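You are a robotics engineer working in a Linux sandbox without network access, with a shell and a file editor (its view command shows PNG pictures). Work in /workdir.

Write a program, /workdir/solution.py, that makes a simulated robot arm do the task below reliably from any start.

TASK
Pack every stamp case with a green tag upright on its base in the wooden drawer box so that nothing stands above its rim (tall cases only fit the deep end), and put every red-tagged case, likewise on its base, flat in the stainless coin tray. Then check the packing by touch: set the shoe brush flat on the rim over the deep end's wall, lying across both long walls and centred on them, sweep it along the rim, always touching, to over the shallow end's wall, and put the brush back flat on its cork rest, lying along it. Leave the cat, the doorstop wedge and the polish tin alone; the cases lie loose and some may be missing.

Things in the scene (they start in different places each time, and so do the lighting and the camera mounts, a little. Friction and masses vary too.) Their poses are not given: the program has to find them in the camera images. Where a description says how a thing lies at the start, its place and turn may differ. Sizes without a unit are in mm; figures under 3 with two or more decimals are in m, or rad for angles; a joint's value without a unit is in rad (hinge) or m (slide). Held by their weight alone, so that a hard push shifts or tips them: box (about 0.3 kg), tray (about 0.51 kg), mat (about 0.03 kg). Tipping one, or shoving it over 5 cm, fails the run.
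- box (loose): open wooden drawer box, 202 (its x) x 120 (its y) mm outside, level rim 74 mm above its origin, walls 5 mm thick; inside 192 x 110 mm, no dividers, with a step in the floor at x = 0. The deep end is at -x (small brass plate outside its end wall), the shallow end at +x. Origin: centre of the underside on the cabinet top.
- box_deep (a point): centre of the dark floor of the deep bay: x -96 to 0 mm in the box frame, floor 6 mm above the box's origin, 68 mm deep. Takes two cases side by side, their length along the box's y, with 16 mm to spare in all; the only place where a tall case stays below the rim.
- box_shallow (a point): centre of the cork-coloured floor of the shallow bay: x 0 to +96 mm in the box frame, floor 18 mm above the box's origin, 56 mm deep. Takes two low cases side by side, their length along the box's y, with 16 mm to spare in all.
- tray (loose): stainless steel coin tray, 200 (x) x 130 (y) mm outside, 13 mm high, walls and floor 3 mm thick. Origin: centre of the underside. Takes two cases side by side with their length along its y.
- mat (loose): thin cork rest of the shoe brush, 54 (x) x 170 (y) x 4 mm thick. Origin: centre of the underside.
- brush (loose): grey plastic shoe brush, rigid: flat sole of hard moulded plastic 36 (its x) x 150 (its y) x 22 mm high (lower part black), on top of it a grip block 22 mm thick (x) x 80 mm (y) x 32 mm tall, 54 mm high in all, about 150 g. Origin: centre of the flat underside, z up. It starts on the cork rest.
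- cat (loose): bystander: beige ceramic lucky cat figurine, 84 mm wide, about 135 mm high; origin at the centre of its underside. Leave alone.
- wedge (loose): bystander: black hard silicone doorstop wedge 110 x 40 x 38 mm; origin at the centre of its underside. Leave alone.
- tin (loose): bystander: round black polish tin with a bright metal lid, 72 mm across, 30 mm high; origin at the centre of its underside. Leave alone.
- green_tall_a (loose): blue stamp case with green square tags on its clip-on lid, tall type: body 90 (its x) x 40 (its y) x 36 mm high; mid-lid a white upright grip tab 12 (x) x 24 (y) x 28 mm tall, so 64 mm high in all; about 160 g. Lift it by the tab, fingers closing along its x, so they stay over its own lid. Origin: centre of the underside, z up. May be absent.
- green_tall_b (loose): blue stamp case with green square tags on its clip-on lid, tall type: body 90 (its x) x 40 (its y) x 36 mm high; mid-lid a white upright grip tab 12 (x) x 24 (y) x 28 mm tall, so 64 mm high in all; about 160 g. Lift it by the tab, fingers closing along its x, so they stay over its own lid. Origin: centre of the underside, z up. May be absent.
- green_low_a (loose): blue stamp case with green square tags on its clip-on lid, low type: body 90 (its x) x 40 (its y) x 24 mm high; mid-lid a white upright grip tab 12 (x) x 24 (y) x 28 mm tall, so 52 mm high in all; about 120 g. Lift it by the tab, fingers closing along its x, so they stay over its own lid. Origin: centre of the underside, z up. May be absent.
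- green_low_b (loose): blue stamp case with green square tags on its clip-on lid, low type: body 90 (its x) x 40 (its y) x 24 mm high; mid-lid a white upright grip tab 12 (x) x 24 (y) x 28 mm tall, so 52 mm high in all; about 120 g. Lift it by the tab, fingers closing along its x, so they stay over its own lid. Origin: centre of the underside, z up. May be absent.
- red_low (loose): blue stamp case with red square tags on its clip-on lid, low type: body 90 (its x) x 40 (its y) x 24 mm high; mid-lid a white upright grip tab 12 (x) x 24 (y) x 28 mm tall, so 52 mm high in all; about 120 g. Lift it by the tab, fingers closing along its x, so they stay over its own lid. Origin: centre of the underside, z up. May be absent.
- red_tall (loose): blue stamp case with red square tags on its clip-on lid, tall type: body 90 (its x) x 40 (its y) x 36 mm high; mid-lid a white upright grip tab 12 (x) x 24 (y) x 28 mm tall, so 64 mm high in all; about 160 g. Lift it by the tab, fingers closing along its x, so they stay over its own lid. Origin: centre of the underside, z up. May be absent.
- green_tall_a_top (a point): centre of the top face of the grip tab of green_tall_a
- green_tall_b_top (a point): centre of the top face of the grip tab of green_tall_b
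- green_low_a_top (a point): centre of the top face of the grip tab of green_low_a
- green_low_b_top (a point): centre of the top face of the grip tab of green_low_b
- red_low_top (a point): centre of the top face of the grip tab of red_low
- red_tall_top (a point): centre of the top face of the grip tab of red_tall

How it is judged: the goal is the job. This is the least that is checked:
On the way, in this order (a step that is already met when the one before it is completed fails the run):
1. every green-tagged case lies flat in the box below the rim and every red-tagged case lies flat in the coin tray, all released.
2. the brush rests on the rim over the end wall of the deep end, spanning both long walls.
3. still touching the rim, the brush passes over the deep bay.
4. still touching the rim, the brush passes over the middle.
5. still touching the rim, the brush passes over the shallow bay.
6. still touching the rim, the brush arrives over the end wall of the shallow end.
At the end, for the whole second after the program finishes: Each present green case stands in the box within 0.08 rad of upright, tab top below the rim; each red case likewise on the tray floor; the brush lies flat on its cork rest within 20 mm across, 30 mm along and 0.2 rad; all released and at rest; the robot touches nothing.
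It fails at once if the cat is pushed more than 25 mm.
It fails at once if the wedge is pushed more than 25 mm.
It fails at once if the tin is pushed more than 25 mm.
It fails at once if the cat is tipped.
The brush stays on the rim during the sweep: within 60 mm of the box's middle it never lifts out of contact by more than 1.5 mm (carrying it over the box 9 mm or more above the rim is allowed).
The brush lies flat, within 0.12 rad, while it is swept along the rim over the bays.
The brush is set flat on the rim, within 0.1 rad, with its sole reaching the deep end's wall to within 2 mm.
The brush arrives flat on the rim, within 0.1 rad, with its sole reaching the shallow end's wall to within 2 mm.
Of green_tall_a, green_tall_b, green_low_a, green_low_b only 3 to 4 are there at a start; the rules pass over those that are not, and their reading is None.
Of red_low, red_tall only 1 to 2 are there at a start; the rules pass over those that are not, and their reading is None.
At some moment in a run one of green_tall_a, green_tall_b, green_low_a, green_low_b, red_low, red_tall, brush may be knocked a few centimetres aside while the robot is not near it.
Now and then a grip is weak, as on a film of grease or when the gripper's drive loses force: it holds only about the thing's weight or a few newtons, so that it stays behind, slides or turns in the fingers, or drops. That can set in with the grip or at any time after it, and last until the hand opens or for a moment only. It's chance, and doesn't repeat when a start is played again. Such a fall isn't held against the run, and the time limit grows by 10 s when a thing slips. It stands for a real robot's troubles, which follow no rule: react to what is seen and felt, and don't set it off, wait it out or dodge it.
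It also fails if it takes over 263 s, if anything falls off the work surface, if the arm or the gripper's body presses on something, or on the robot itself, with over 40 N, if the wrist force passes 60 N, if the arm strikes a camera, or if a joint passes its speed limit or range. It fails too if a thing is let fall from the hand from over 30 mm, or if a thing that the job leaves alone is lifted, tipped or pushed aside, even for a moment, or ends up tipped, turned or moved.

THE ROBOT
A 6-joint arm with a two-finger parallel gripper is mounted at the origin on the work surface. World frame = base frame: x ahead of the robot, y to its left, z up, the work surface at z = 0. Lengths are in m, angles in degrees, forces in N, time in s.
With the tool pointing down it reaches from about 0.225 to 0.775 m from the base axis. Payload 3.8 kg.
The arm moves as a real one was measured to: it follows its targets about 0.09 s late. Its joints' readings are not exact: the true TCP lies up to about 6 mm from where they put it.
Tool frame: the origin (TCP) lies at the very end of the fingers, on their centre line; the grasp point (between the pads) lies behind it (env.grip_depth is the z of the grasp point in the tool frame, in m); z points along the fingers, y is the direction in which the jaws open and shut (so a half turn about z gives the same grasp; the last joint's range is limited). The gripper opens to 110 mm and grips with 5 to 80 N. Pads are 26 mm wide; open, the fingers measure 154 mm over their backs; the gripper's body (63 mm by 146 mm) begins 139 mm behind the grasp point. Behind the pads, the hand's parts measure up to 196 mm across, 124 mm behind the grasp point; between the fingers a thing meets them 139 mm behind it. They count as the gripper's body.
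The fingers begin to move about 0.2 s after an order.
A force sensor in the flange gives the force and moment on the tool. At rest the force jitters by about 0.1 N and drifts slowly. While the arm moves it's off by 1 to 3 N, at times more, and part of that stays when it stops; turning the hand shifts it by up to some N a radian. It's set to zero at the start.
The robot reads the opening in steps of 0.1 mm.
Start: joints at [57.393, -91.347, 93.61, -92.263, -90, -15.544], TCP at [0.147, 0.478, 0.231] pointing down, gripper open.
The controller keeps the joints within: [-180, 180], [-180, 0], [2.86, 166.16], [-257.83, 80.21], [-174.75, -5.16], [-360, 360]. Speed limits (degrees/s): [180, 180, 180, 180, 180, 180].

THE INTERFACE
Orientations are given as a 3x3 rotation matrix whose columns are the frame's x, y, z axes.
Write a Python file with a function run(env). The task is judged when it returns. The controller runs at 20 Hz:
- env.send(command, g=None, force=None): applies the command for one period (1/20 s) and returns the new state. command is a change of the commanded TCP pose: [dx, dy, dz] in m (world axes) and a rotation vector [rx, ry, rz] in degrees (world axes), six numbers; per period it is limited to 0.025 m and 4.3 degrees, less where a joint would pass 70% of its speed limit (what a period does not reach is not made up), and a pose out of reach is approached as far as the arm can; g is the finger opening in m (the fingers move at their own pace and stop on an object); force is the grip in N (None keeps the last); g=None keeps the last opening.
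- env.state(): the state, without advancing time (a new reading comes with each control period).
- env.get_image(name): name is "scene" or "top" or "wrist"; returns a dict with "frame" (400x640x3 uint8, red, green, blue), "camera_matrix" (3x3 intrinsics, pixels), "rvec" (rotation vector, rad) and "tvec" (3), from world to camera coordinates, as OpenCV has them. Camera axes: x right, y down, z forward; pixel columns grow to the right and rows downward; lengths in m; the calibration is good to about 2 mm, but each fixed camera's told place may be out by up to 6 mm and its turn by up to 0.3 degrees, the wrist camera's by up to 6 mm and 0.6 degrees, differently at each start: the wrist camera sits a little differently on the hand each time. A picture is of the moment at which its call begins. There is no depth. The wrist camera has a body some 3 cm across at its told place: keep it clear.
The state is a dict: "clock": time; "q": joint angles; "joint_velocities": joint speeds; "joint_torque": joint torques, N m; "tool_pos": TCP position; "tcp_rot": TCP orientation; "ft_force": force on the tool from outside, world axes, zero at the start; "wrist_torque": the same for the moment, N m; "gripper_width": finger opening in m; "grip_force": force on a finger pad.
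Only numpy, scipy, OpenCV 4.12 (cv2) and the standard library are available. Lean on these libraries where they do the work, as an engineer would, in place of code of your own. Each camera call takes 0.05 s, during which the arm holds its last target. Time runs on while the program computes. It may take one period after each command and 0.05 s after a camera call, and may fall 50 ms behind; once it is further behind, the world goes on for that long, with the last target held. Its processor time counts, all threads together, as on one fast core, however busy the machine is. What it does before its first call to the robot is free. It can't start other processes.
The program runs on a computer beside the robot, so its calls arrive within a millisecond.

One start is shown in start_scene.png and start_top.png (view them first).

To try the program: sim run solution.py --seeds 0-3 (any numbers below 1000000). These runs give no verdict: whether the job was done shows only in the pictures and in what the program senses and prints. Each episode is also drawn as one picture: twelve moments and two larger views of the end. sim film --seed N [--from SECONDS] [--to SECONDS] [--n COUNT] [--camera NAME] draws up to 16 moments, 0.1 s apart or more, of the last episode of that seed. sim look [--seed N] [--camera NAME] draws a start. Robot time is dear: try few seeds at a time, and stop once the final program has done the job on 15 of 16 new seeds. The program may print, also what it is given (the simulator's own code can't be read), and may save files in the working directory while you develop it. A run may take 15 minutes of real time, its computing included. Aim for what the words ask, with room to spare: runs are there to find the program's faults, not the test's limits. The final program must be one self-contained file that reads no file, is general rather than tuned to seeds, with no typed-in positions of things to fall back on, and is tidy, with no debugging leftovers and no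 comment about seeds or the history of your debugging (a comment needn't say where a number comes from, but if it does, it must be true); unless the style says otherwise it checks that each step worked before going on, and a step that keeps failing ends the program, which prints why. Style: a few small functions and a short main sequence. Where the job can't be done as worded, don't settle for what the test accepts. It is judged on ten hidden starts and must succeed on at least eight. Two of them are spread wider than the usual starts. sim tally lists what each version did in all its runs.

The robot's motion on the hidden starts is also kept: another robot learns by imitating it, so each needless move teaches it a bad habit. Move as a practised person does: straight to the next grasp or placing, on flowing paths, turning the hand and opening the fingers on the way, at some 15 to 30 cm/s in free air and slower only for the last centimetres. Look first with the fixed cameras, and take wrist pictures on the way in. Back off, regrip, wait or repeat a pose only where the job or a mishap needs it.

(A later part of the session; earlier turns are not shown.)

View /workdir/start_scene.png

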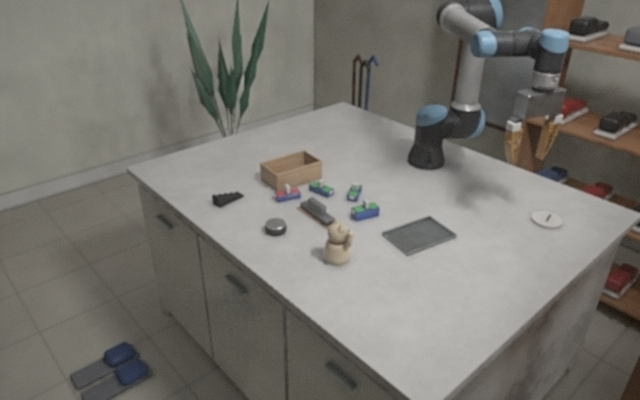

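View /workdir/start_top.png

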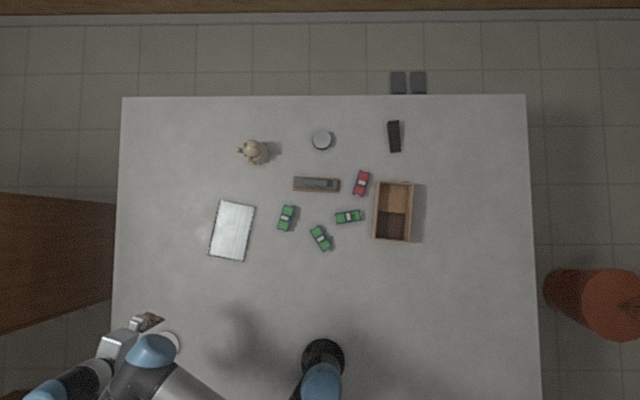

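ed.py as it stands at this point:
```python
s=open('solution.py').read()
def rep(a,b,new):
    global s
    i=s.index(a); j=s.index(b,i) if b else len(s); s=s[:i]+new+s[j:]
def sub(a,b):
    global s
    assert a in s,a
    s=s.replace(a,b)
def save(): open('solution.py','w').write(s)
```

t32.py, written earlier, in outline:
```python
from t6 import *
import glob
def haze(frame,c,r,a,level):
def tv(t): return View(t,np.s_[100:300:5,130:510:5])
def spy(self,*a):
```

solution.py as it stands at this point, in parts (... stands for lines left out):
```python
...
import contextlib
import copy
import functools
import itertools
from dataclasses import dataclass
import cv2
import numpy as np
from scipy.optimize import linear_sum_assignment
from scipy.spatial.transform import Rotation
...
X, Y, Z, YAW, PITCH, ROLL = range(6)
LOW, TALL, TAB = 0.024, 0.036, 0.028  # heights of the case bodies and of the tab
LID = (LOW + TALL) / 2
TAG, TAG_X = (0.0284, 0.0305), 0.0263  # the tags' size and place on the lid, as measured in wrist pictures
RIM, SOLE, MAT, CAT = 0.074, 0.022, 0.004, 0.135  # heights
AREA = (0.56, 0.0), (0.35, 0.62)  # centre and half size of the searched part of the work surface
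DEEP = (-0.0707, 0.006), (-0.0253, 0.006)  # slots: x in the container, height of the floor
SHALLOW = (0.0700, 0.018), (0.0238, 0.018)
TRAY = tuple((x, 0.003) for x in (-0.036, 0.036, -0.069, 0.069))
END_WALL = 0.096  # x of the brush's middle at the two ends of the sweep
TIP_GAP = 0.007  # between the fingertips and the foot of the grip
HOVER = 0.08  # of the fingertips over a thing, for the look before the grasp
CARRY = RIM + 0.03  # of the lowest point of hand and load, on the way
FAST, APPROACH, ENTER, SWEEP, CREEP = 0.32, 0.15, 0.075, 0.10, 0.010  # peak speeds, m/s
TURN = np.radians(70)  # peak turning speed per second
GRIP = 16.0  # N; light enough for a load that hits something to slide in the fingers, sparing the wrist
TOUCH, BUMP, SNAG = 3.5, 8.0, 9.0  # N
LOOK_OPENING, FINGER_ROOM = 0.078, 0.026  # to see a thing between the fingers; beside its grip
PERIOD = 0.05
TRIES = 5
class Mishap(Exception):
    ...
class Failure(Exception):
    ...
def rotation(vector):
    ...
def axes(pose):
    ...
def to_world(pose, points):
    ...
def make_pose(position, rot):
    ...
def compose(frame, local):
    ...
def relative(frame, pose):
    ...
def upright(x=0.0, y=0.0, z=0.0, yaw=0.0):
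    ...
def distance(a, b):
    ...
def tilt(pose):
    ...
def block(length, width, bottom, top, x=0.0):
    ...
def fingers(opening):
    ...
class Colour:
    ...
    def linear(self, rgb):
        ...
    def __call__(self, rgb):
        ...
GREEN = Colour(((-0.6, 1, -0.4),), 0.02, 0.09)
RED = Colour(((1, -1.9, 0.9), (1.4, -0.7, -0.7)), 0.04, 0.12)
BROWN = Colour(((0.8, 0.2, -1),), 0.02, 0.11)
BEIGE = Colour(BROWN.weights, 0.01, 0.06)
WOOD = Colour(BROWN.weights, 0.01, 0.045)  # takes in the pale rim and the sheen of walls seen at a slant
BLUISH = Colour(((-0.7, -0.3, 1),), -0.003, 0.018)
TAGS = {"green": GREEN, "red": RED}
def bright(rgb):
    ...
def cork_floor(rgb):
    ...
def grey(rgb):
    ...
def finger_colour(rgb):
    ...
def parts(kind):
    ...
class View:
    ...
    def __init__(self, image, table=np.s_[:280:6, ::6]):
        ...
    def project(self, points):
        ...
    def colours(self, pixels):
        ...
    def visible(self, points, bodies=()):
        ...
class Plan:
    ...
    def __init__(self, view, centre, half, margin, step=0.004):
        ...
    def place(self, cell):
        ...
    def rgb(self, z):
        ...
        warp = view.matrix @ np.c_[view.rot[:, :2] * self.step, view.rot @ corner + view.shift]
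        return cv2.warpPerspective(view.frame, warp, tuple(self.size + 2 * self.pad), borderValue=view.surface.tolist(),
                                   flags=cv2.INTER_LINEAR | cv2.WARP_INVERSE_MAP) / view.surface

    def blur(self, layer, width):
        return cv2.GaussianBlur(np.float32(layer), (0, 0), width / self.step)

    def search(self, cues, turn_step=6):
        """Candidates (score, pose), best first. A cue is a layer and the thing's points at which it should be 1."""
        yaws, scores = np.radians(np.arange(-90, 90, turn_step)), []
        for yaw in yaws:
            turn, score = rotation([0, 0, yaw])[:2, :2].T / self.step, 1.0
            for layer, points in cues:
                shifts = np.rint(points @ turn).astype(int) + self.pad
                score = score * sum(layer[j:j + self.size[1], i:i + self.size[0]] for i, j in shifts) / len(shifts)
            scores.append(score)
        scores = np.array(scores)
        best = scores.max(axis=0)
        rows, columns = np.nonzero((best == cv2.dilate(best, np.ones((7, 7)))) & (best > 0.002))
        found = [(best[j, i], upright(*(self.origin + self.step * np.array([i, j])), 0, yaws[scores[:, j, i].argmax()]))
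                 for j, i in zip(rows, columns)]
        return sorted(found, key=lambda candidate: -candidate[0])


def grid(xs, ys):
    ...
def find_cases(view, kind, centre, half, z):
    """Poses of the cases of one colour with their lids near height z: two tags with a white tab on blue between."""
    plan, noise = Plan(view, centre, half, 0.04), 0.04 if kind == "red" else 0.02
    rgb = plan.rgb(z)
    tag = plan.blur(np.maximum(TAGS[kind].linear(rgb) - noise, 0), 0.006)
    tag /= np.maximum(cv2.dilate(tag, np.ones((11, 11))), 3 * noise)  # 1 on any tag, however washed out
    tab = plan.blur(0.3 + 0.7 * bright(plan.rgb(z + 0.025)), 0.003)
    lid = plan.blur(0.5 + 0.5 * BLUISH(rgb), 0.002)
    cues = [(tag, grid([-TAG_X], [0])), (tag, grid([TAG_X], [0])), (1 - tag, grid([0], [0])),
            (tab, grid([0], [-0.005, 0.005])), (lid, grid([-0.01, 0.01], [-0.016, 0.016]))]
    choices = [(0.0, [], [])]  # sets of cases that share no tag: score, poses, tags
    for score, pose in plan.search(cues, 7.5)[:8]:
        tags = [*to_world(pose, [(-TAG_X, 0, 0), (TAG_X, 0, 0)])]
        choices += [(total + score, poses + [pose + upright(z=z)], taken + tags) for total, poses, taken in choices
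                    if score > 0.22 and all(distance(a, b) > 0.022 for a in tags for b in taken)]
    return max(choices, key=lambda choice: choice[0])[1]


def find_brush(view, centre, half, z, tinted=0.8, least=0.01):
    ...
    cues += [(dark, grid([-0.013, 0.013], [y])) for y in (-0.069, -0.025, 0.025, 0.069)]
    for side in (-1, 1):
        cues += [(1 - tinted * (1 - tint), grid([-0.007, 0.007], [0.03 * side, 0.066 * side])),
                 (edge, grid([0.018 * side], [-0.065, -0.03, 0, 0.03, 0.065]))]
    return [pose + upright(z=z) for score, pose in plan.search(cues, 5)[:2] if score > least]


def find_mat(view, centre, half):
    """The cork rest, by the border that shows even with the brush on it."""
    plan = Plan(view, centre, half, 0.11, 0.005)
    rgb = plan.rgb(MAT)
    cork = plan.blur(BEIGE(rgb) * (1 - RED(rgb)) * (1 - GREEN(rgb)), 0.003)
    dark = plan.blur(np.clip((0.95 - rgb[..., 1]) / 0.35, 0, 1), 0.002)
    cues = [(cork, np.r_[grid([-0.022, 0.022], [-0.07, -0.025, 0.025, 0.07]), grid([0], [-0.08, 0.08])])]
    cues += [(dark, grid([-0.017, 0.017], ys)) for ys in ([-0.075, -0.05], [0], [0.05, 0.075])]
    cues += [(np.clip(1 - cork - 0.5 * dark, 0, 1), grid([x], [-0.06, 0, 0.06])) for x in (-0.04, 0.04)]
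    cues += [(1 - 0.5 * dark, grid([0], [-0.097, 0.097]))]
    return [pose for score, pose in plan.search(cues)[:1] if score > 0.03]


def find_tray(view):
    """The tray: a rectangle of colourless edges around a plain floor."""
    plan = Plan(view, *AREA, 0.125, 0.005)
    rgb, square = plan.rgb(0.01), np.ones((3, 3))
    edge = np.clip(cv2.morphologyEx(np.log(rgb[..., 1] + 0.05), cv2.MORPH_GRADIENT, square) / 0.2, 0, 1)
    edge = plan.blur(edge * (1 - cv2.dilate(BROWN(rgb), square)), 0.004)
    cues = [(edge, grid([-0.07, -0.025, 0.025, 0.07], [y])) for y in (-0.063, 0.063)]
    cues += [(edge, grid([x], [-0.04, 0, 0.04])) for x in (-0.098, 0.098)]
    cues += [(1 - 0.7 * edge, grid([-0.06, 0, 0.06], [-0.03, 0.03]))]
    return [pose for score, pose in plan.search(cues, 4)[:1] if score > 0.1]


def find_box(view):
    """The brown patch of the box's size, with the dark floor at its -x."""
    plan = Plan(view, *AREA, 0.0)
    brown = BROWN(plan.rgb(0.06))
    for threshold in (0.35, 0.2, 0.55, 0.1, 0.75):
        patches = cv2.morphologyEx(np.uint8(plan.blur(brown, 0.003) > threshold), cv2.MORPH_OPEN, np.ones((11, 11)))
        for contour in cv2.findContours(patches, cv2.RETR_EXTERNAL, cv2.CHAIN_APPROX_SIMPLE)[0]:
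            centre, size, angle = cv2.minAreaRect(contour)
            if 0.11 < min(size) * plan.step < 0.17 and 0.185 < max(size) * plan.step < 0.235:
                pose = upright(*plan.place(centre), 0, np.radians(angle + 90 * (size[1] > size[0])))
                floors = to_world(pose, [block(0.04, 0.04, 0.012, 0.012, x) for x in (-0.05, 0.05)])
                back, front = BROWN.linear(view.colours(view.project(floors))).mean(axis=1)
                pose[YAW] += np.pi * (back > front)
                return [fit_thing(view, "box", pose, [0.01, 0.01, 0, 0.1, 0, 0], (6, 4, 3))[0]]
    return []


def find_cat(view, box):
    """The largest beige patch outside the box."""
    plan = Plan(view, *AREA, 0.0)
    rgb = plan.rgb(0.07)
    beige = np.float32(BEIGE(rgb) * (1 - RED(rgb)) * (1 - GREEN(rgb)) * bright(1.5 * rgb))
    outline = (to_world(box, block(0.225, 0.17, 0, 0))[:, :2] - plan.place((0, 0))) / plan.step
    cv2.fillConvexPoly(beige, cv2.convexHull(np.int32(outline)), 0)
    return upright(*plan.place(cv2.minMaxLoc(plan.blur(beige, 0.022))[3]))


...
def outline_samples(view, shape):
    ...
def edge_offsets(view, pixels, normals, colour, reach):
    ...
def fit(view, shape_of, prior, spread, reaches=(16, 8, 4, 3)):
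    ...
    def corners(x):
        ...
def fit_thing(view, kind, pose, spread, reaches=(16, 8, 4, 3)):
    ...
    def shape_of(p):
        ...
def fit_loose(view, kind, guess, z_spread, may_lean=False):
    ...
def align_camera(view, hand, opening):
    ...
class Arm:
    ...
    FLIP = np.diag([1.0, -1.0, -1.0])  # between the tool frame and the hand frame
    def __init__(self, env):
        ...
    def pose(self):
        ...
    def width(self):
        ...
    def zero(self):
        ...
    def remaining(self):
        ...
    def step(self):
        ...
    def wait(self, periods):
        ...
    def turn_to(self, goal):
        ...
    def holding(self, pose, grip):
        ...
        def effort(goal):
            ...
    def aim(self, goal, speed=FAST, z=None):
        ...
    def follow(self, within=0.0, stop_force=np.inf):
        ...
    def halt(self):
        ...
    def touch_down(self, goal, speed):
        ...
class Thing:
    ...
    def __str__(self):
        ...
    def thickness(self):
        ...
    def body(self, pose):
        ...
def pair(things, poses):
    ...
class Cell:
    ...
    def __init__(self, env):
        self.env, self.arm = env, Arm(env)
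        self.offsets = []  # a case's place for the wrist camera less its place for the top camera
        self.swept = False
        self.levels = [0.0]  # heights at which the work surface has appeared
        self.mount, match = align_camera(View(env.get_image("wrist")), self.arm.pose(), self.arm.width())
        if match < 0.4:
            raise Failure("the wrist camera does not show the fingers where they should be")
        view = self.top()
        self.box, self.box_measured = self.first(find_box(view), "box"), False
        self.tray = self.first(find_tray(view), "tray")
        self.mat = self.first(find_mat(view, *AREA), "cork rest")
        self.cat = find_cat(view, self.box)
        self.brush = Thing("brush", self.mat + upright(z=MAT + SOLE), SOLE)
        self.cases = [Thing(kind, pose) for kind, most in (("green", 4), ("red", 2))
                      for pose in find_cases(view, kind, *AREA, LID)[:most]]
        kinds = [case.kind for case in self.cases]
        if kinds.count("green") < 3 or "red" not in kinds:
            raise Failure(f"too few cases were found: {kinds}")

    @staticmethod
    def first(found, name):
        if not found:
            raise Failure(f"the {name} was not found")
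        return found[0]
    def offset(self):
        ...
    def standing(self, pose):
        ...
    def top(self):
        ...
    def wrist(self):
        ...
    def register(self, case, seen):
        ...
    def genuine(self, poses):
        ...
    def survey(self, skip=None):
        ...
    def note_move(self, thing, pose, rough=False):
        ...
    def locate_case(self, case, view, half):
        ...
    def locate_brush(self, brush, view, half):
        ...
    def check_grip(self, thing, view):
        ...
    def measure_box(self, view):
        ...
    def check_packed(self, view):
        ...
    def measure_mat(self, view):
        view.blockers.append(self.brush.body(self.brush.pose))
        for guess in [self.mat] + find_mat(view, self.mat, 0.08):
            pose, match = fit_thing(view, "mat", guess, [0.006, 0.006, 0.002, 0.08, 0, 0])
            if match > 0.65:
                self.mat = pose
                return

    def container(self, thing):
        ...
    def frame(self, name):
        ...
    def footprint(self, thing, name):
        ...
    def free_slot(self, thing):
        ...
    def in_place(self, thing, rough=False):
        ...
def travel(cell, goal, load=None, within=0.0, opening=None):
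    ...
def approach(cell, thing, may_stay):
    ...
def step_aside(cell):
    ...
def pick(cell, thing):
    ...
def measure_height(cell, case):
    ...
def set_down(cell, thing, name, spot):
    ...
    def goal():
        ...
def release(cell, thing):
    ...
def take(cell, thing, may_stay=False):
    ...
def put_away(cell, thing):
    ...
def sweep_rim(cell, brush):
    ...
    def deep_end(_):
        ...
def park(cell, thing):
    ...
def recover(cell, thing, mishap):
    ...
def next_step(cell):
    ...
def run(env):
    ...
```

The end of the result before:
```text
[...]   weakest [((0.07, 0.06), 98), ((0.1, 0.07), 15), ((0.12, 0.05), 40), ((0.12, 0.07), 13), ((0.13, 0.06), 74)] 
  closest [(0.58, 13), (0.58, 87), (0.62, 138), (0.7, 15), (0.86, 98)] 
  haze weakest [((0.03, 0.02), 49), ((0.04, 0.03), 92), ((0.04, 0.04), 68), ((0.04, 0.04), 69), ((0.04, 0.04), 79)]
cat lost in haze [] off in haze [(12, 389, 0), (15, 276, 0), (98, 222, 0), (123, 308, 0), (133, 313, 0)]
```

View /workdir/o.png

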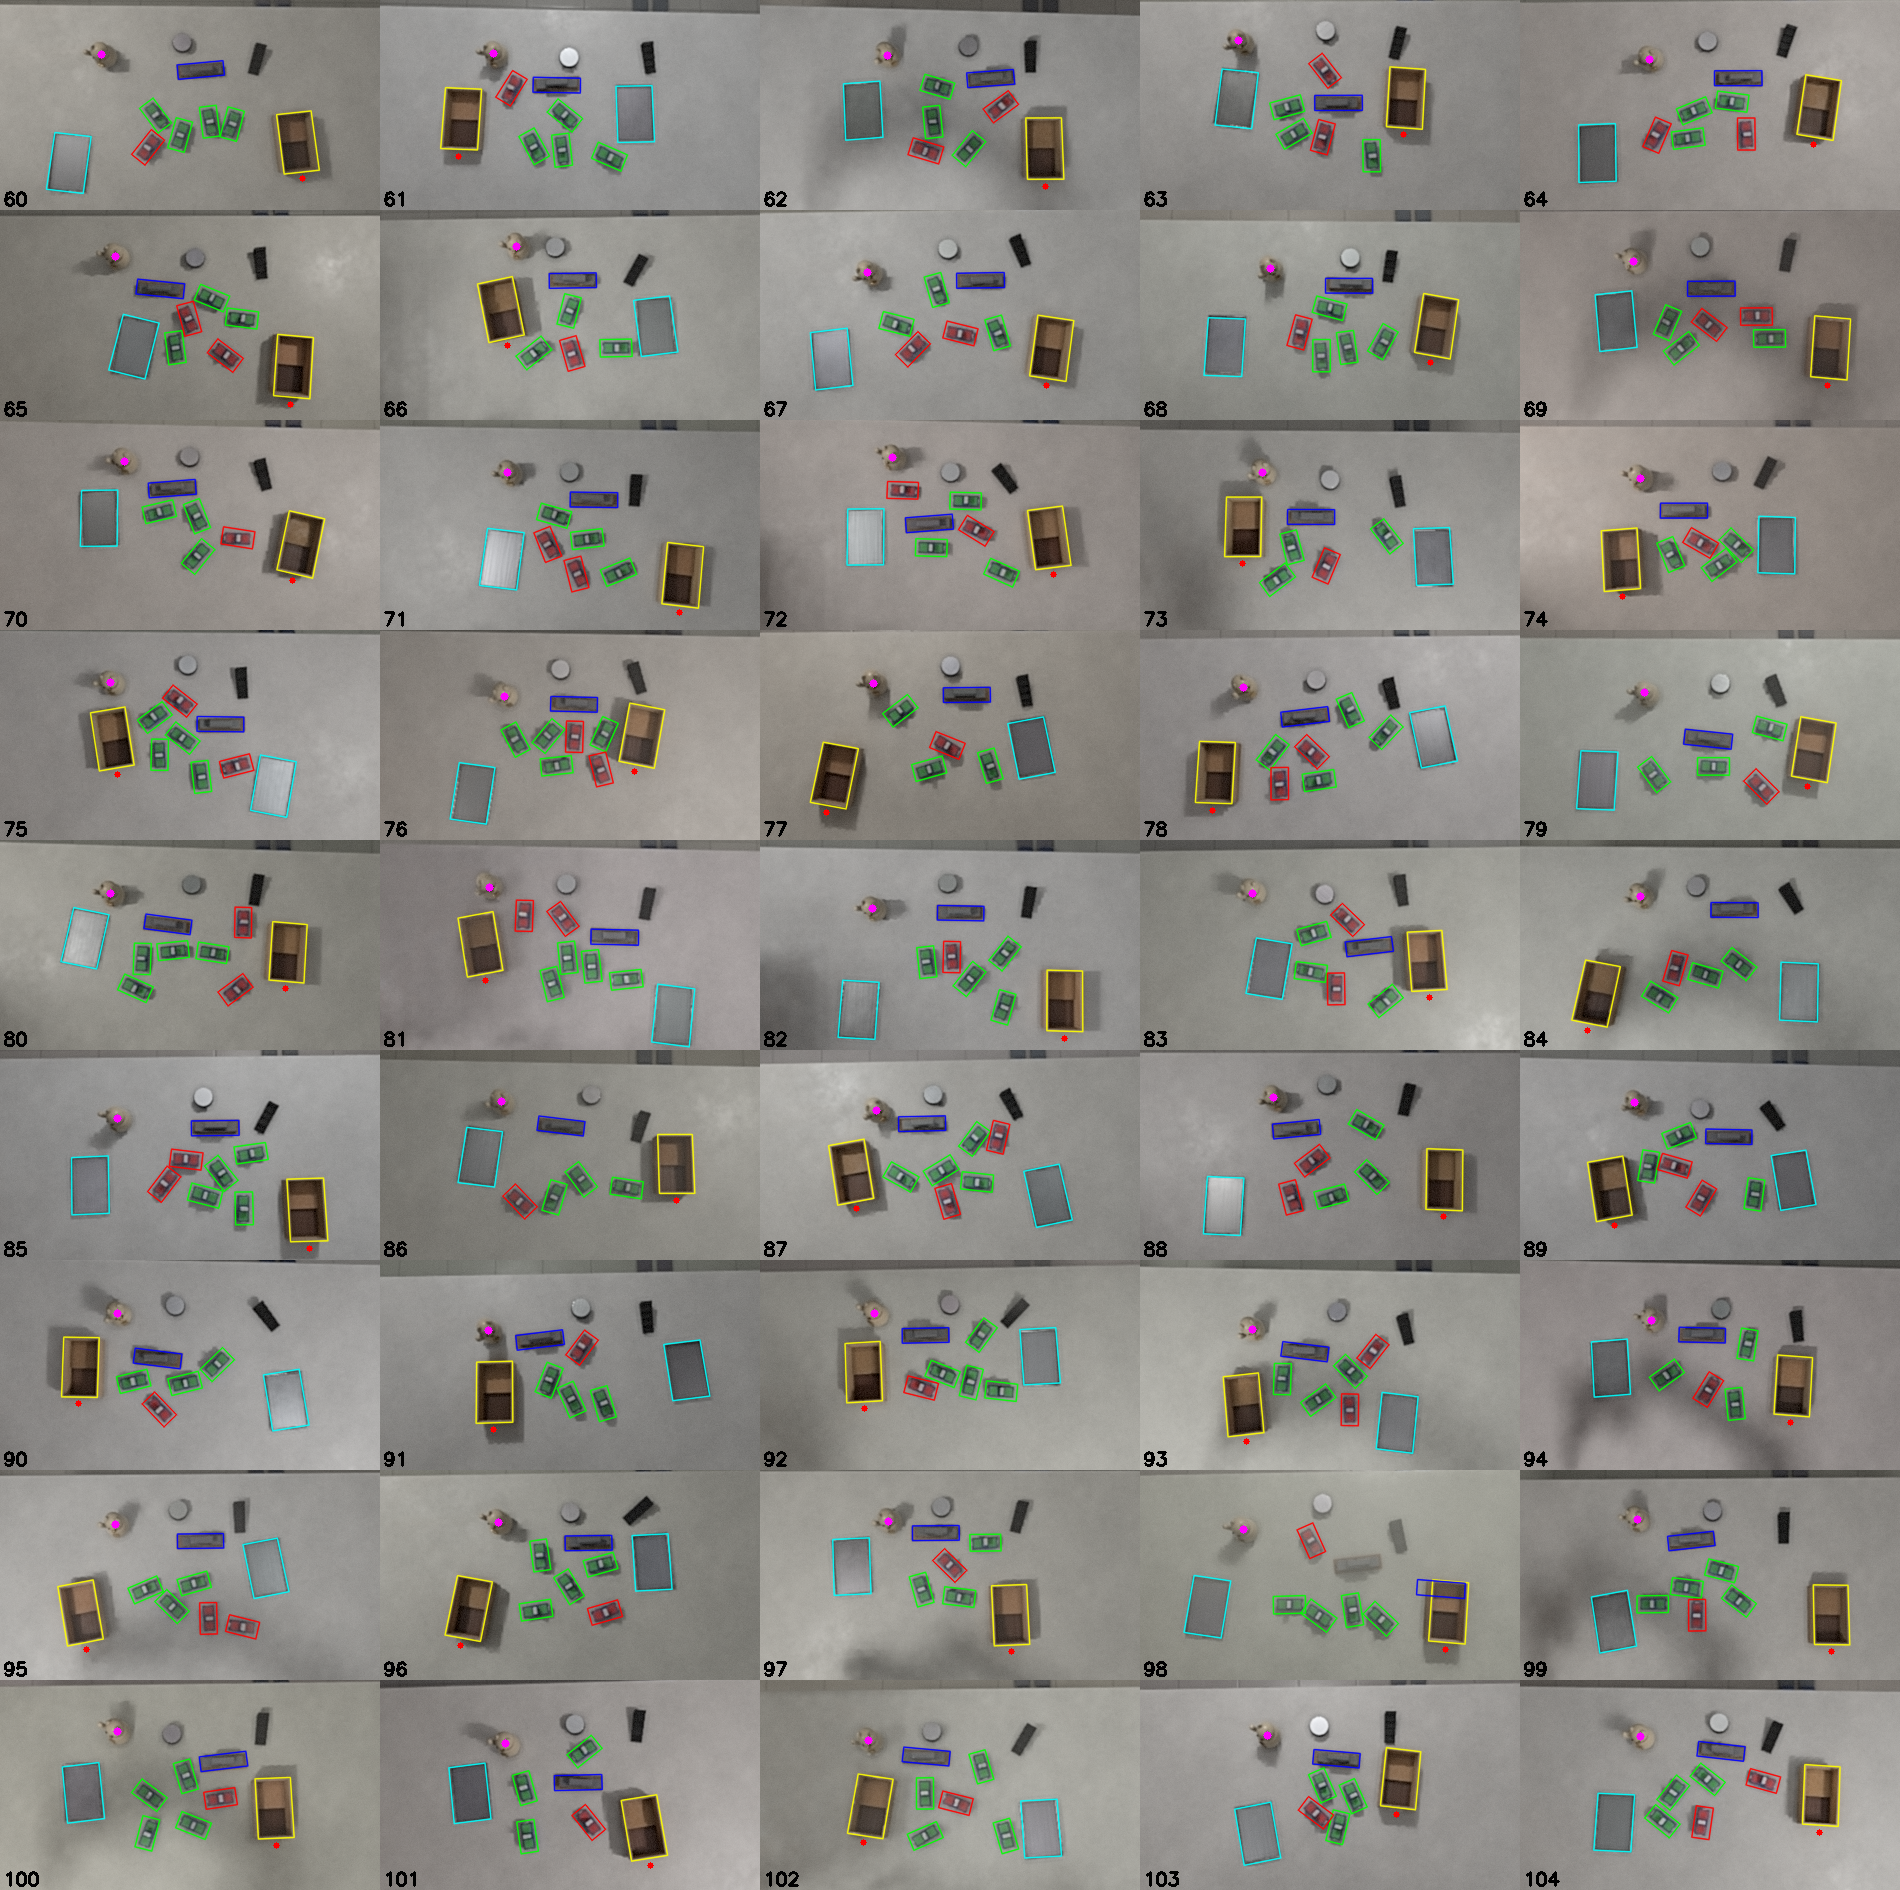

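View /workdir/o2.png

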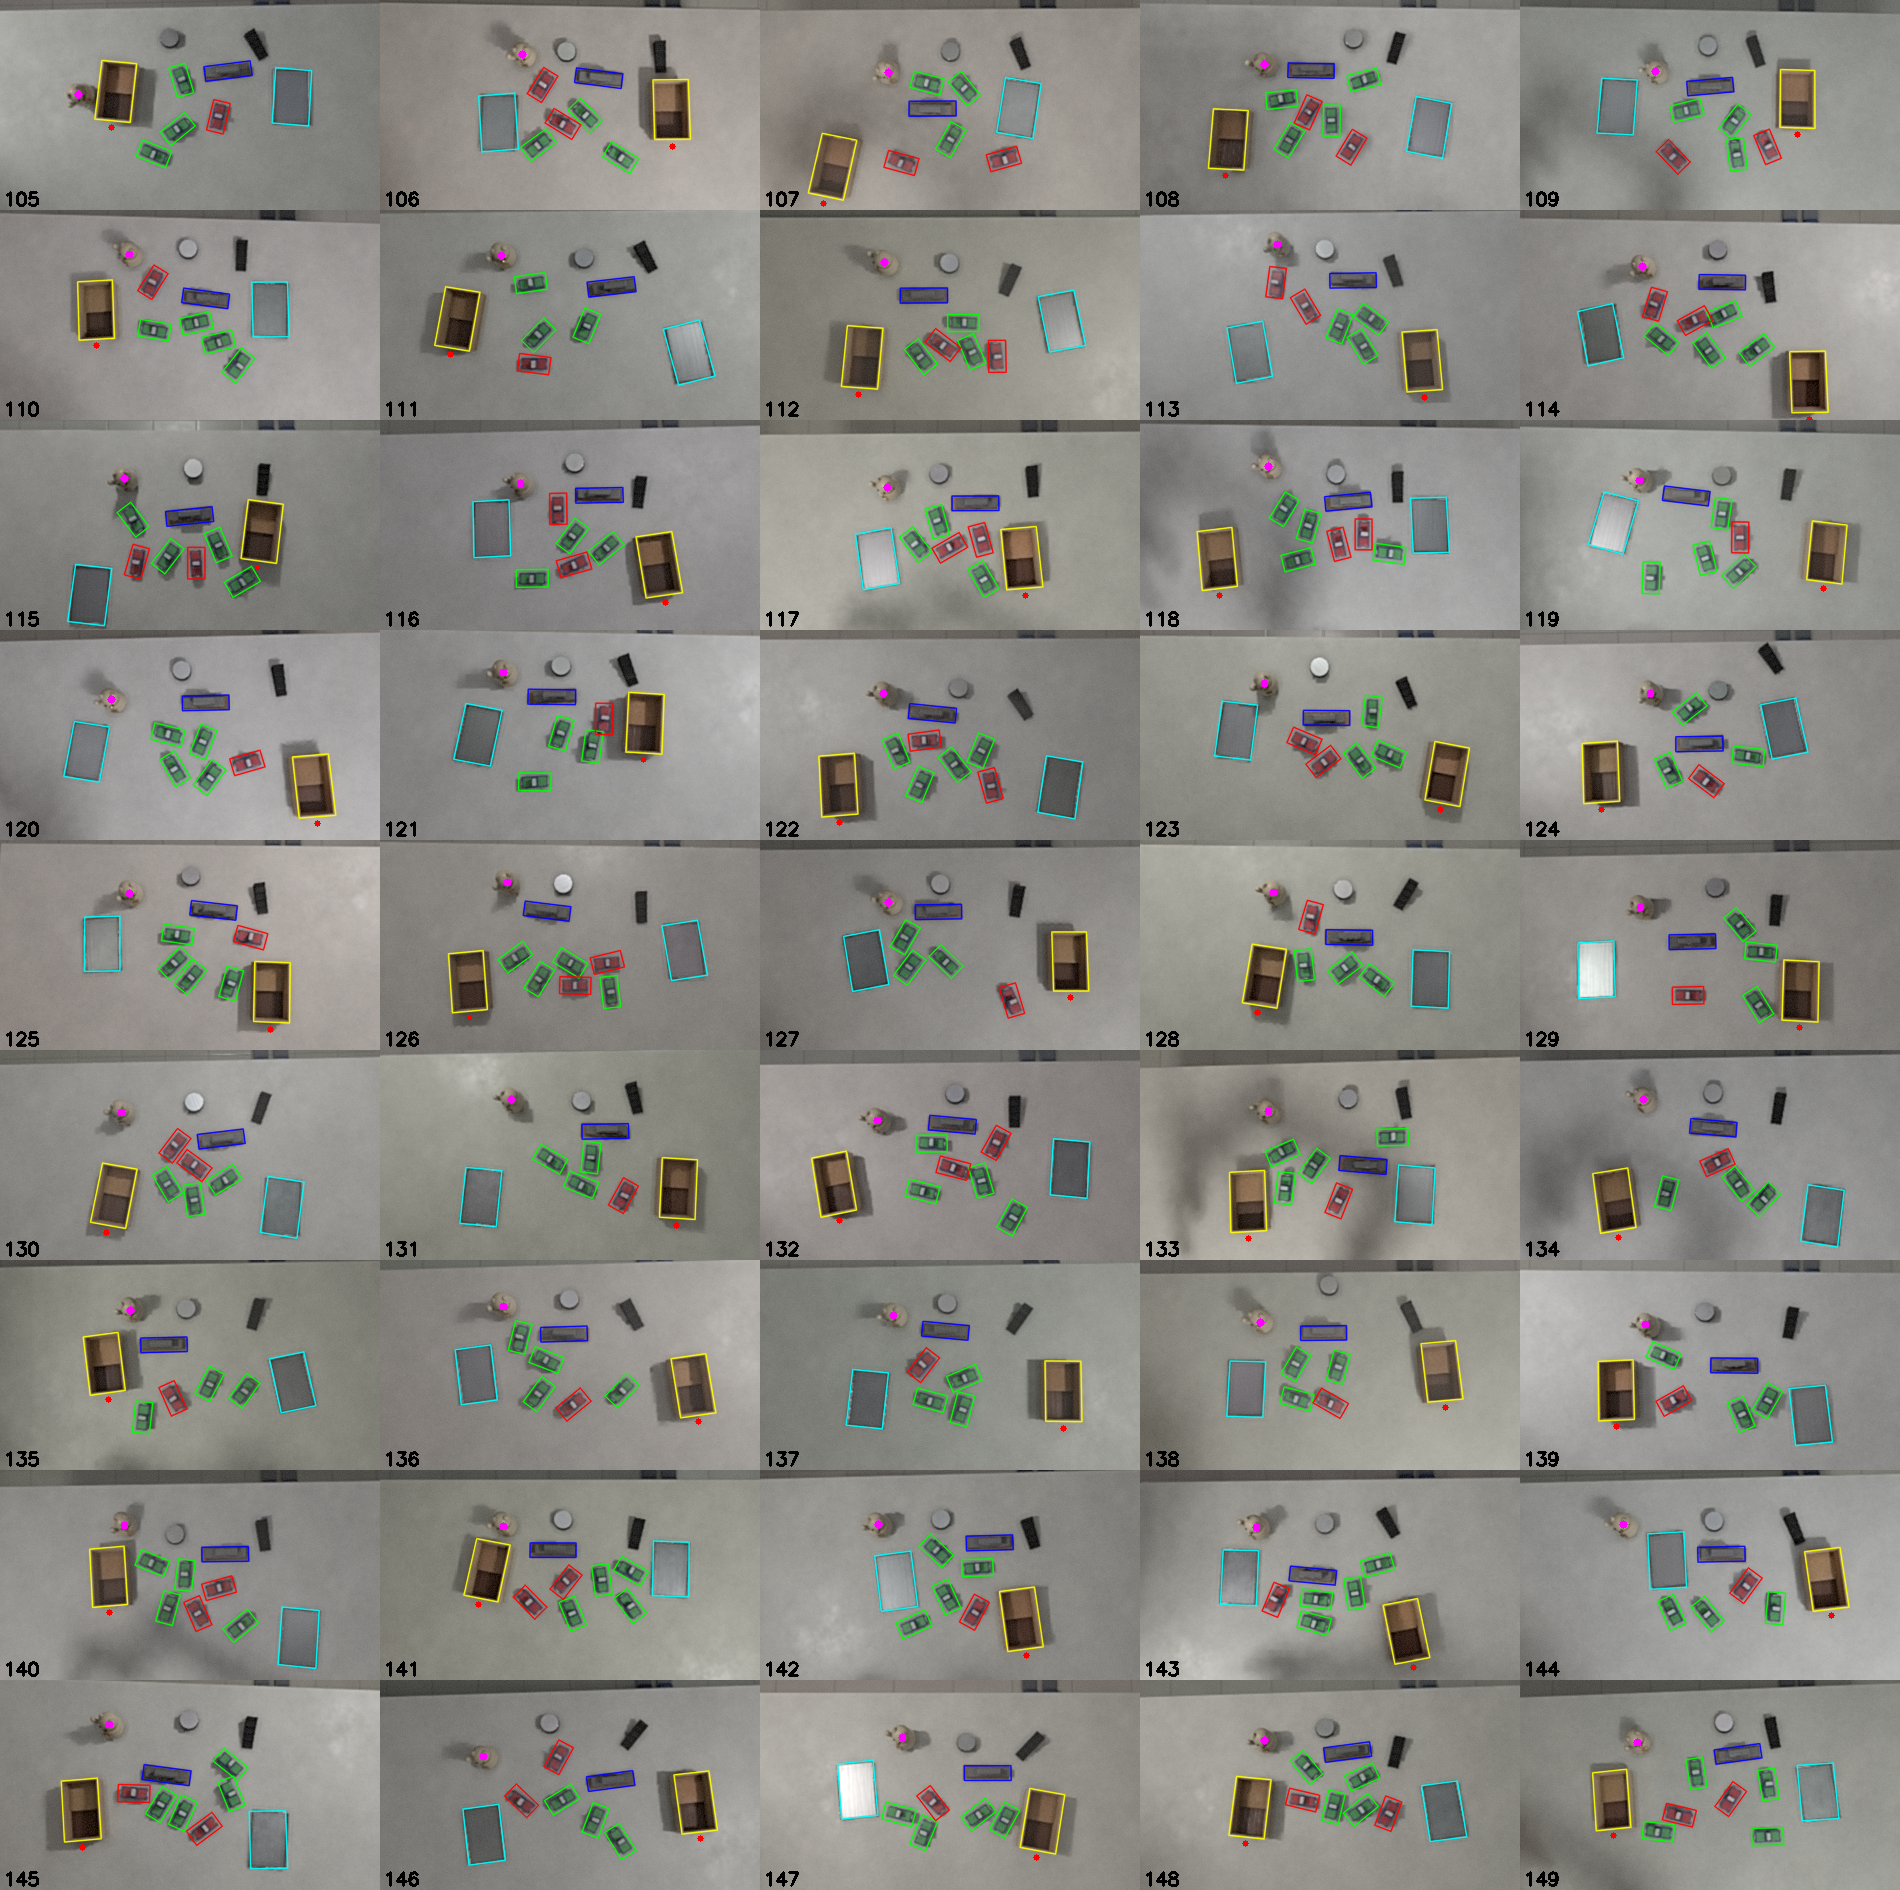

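```bash
cd /workdir; python3 - <<'E'
from ed import *
sub('''    def search(self, cues''','''    def contrast(self, layer, least):
        """The layer as a share of its highest value nearby, which undoes glare and haze."""
        return np.maximum(layer, 0) / np.maximum(cv2.dilate(layer, np.ones((int(0.045 / self.step) | 1,) * 2)), least)

    def search(self, cues''')
sub('''    tag = plan.blur(np.maximum(TAGS[kind].linear(rgb) - noise, 0), 0.006)
    tag /= np.maximum(cv2.dilate(tag, np.ones((11, 11))), 3 * noise)  # 1 on any tag, however washed out
''','''    tag = plan.contrast(plan.blur(np.maximum(TAGS[kind].linear(rgb) - noise, 0), 0.006), 3 * noise)
''')
rep('def find_mat','def find_cat','''def find_mat(view, centre, half):
    """The likeliest poses of the cork rest, by the border that shows even with the brush on it."""
    plan = Plan(view, centre, half, 0.11, 0.005)
    rgb = plan.rgb(MAT)
    cork = plan.contrast(plan.blur(BEIGE(rgb) * (1 - RED(rgb)) * (1 - GREEN(rgb)), 0.003), 0.25)
    shade = cv2.morphologyEx(rgb[..., 1], cv2.MORPH_BLACKHAT, np.ones((19, 19)))
    dark = plan.blur(np.minimum(1.5 * plan.contrast(shade, 0.2), 1), 0.002)
    cues = [(cork, np.r_[grid([-0.022, 0.022], [-0.07, -0.025, 0.025, 0.07]), grid([0], [-0.08, 0.08])])]
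    cues += [(dark, grid([-0.017, 0.017], ys)) for ys in ([-0.075, -0.05], [0], [0.05, 0.075])]
    cues += [(np.clip(1 - cork - 0.5 * dark, 0, 1), grid([x], [-0.06, 0, 0.06])) for x in (-0.04, 0.04)]
    cues += [(1 - 0.5 * dark, grid([0], [-0.097, 0.097]))]
    return [pose for score, pose in plan.search(cues) if score > 0.02]


def find_tray(view):
    """The likeliest poses of the tray: a rectangle of colourless edges around a plain floor."""
    plan = Plan(view, *AREA, 0.125, 0.005)
    rgb, square = plan.rgb(0.01), np.ones((3, 3))
    edge = cv2.morphologyEx(np.log(rgb[..., 1] + 0.05), cv2.MORPH_GRADIENT, square)
    edge = plan.contrast(np.clip(edge - 0.02, 0, 0.2), 0.05)
    edge = plan.blur(edge * (1 - cv2.dilate(BROWN(rgb), square)), 0.004)
    cues = [(edge, grid([-0.07, -0.025, 0.025, 0.07], [y])) for y in (-0.063, 0.063)]
    cues += [(edge, grid([x], [-0.04, 0, 0.04])) for x in (-0.098, 0.098)]
    cues += [(1 - 0.7 * edge, grid([-0.06, 0, 0.06], [-0.03, 0.03]))]
    return [pose for score, pose in plan.search(cues, 4) if score > 0.05]


def find_box(view):
    """The wooden patch of the box's size, with the cork-coloured floor at its +x."""
    plan = Plan(view, *AREA, 0.15, 0.006)
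    wood = plan.blur(np.minimum(2 * WOOD(plan.rgb(RIM / 2)), 1), 0.008)
    cues = [(wood, grid([x], [-0.05, 0, 0.05])) for x in (-0.09, 0, 0.09)]
    cues += [(1 - 0.7 * wood, np.r_[grid([-0.12, 0.12], [-0.04, 0.04]), grid([-0.08, 0, 0.08], [-0.08, 0.08])])]
    for pose in [pose for score, pose in plan.search(cues)[:1] if score > 0.1]:
        floors = to_world(pose, [block(0.04, 0.04, 0.012, 0.012, x) for x in (-0.05, 0.05)])
        back, front = BROWN.linear(view.colours(view.project(floors))).mean(axis=1)
        pose[YAW] += np.pi * (back > front)
        return [fit_thing(view, "box", pose, [0.01, 0.01, 0, 0.1, 0, 0], (8, 4, 3))[0]]
    return []


def vacant(poses, half, taken):
    """The poses of a flat thing of this half size at which it would not lie under other things."""
    return [pose for pose in poses if np.all(np.any(np.abs((taken - pose[:3]) @ axes(pose))[:, :2] > half, axis=1))]


''')
sub('''        self.tray = self.first(find_tray(view), "tray")
        self.mat = self.first(find_mat(view, *AREA), "cork rest")
        self.cat = find_cat(view, self.box)
        self.brush = Thing("brush", self.mat + upright(z=MAT + SOLE), SOLE)
''','''        self.cat = find_cat(view, self.box)
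''')
sub('''were found: {kinds}")
''','''were found: {kinds}")
        inside_box = to_world(self.box, np.c_[grid(np.linspace(-0.08, 0.08, 5), [-0.04, 0, 0.04]), np.zeros(15)])
        taken = np.vstack([inside_box, self.cat[:3], *(case.pose[:3] for case in self.cases)])
        self.tray = self.first(vacant(find_tray(view), (0.11, 0.075), taken), "tray")
        self.mat = self.first(vacant(find_mat(view, *AREA), (0.037, 0.095), taken), "cork rest")
        self.brush = Thing("brush", self.mat + upright(z=MAT + SOLE), SOLE)
''')
sub('[self.mat] + find_mat(view, self.mat, 0.08):','[self.mat] + find_mat(view, self.mat, 0.08)[:1]:')
save()
E
cat > t36.py <<'E'
from t32 import *
import old,os
def gap(a,b,sym): return (round(distance(a,b)*1e3),round(abs((a[3]-b[3]+sym/2)%sym-sym/2)*1e3))
if not os.path.exists('truth.pkl'):
    TR=[]
    for n,t in enumerate(TOPS):
        v=tv(t); b=(old.find_box(v) or find_box(v))[0]; TR.append(dict(box=b,tray=old.find_tray(v)[0],mat=old.find_mat(v,*AREA)[0],cat=old.find_cat(v,b),cases=[p for k in TAGS for p in find_cases(v,k,*AREA,LID)]))
    pickle.dump(TR,open('truth.pkl','wb'))
TR=pickle.load(open('truth.pkl','rb'))
import sys
for name in sys.argv[1:]:
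  for a in (0,.5):
    rng=np.random.default_rng(0); bad=[];sc=[];T=0;G=[]
    for n,(t,tr) in enumerate(zip(TOPS,TR)):
        v=tv(t); p=tr[name]
        if a: v=tv(dict(t,frame=haze(t['frame'],v.project(p[:3])+rng.normal(size=2)*20,60,a,v.surface*1.05)))
        taken=np.vstack([to_world(tr['box'],np.c_[grid(np.linspace(-.08,.08,5),[-.04,0,.04]),np.zeros(15)]),tr['cat'][:3],*(c[:3] for c in tr['cases'])])
        t0=time.time()
        F={'box':lambda:find_box(v),'tray':lambda:vacant(find_tray(v),(.11,.075),taken),'mat':lambda:vacant(find_mat(v,*AREA),(.037,.095),taken),'cat':lambda:[find_cat(v,tr['box'])]}[name](); T+=time.time()-t0
        g=gap(F[0],p,2*np.pi if name=='box' else np.pi) if F else None
        if not g or g[0]>(30 if name=='cat' else 10) or g[1]>120: bad.append((n,g))
        else: G.append(g)
        if F and name!='cat':
            f=lambda q:[s for s,r in SC if r is q][0] if name!='box' else SC[0][0]
            sec=[f(q) for q in F if distance(q,F[0])>.06][:1] or [0]
            sc.append((round(float(f(F[0])),2),round(float(sec[0]/f(F[0])),2),n))
    print(name,a,'ms',round(T/.15),'bad',bad,'mean gap',np.mean(G,0),'\n   weakest',sorted(sc)[:4],'closest',sorted(sc,key=lambda x:-x[1])[:4])
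E
python3 t36.py box tray mat cat
```

```text
box 0 ms 28 bad [] mean gap [0.1 1.6] 
   weakest [(0.69, 0.0, 111), (0.71, 0.0, 77), (0.71, 0.0, 90), (0.72, 0.0, 51)] closest [(0.77, 0.0, 0), (0.74, 0.0, 1), (0.78, 0.0, 2), (0.79, 0.0, 3)]
box 0.5 ms 29 bad [] mean gap [0.5 2.5] 
   weakest [(0.22, 0.0, 49), (0.32, 0.0, 59), (0.45, 0.0, 43), (0.58, 0.0, 20)] closest [(0.81, 0.0, 0), (0.78, 0.0, 1), (0.62, 0.0, 2), (0.83, 0.0, 3)]
tray 0 ms 45 bad [(25, (5, 140)), (40, (0, 140)), (45, (5, 140)), (106, (0, 209))] mean gap [0.4 6.7] 
   weakest [(0.3, 0.25, 22), (0.39, 0.36, 40), (0.43, 0.18, 43), (0.45, 0.39, 48)] closest [(0.52, 0.61, 59), (0.65, 0.48, 1), (0.67, 0.48, 106), (0.81, 0.42, 65)]
tray 0.5 ms 44 bad [(1, (393, 1536)), (2, (373, 0)), (4, (461, 1536)), (8, (169, 1536)), (12, (361, 140)), (14, (548, 1466)), (15, (573, 1187)), (17, (454, 1536)), (18, (5, 140)), (22, (513, 70)), (25, (7, 140)), (27, (425, 140)), (28, (530, 419)), (29, (483, 1466)), (30, (416, 1396)), (32, (359, 977)), (33, (597, 768)), (35, (380, 489)), (38, (412, 209)), (40, (318, 628)), (41, (405, 1536)), (42, (479, 1187)), (47, (263, 1047)), (48, (653, 1396)), (50, (285, 1396)), (51, (0, 140)), (56, (397, 698)), (59, (446, 279)), (61, (356, 768)), (62, (533, 1326)), (66, (410, 0)), (67, (831, 70)), (68, (576, 1536)), (79, (312, 977)), (83, (0, 140)), (86, (5, 209)), (92, (306, 908)), (93, (380, 279)), (97, (5, 140)), (98, (458, 419)), (99, (365, 140)), (100, (494, 1536)), (102, (375, 977)), (105, (5, 140)), (106, (275, 489)), (108, (400, 1326)), (113, (341, 1536)), (125, (380, 908)), (126, (545, 1257)), (128, (370, 1187)), (131, (576, 1466)), (149, (350, 1466))] mean gap [ 2.9 24.3] 
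   weakest [(0.07, 0.93, 22), (0.09, 0.76, 86), (0.09, 0.76, 98), (0.09, 0.78, 83)] closest [(0.12, 1.0, 79), (0.13, 0.99, 28), (0.16, 0.99, 37), (0.1, 0.99, 140)]
mat 0 ms 38 bad [(98, (310, 209))] mean gap [1.6 7.8] 
   weakest [(0.11, 0.23, 98), (0.21, 0.1, 15), (0.26, 0.12, 113), (0.28, 0.14, 13)] closest [(0.55, 0.38, 16), (0.56, 0.36, 135), (0.53, 0.33, 78), (0.52, 0.32, 71)]
mat 0.5 ms 39 bad [(98, (495, 1152))] mean gap [ 2.3 14.8] 
   weakest [(0.03, 0.91, 98), (0.06, 0.0, 113), (0.07, 0.36, 17), (0.08, 0.0, 13)] closest [(0.03, 0.91, 98), (0.14, 0.61, 103), (0.13, 0.6, 106), (0.09, 0.6, 138)]
cat 0 ms 4 bad [] mean gap [0. 0.] 
   weakest [] closest []
cat 0.5 ms 4 bad [(15, (276, 0)), (49, (273, 0)), (75, (469, 0)), (100, (351, 0)), (117, (240, 0)), (131, (272, 0)), (133, (313, 0)), (136, (300, 0))] mean gap [5. 0.] 
   weakest [] closest []
```

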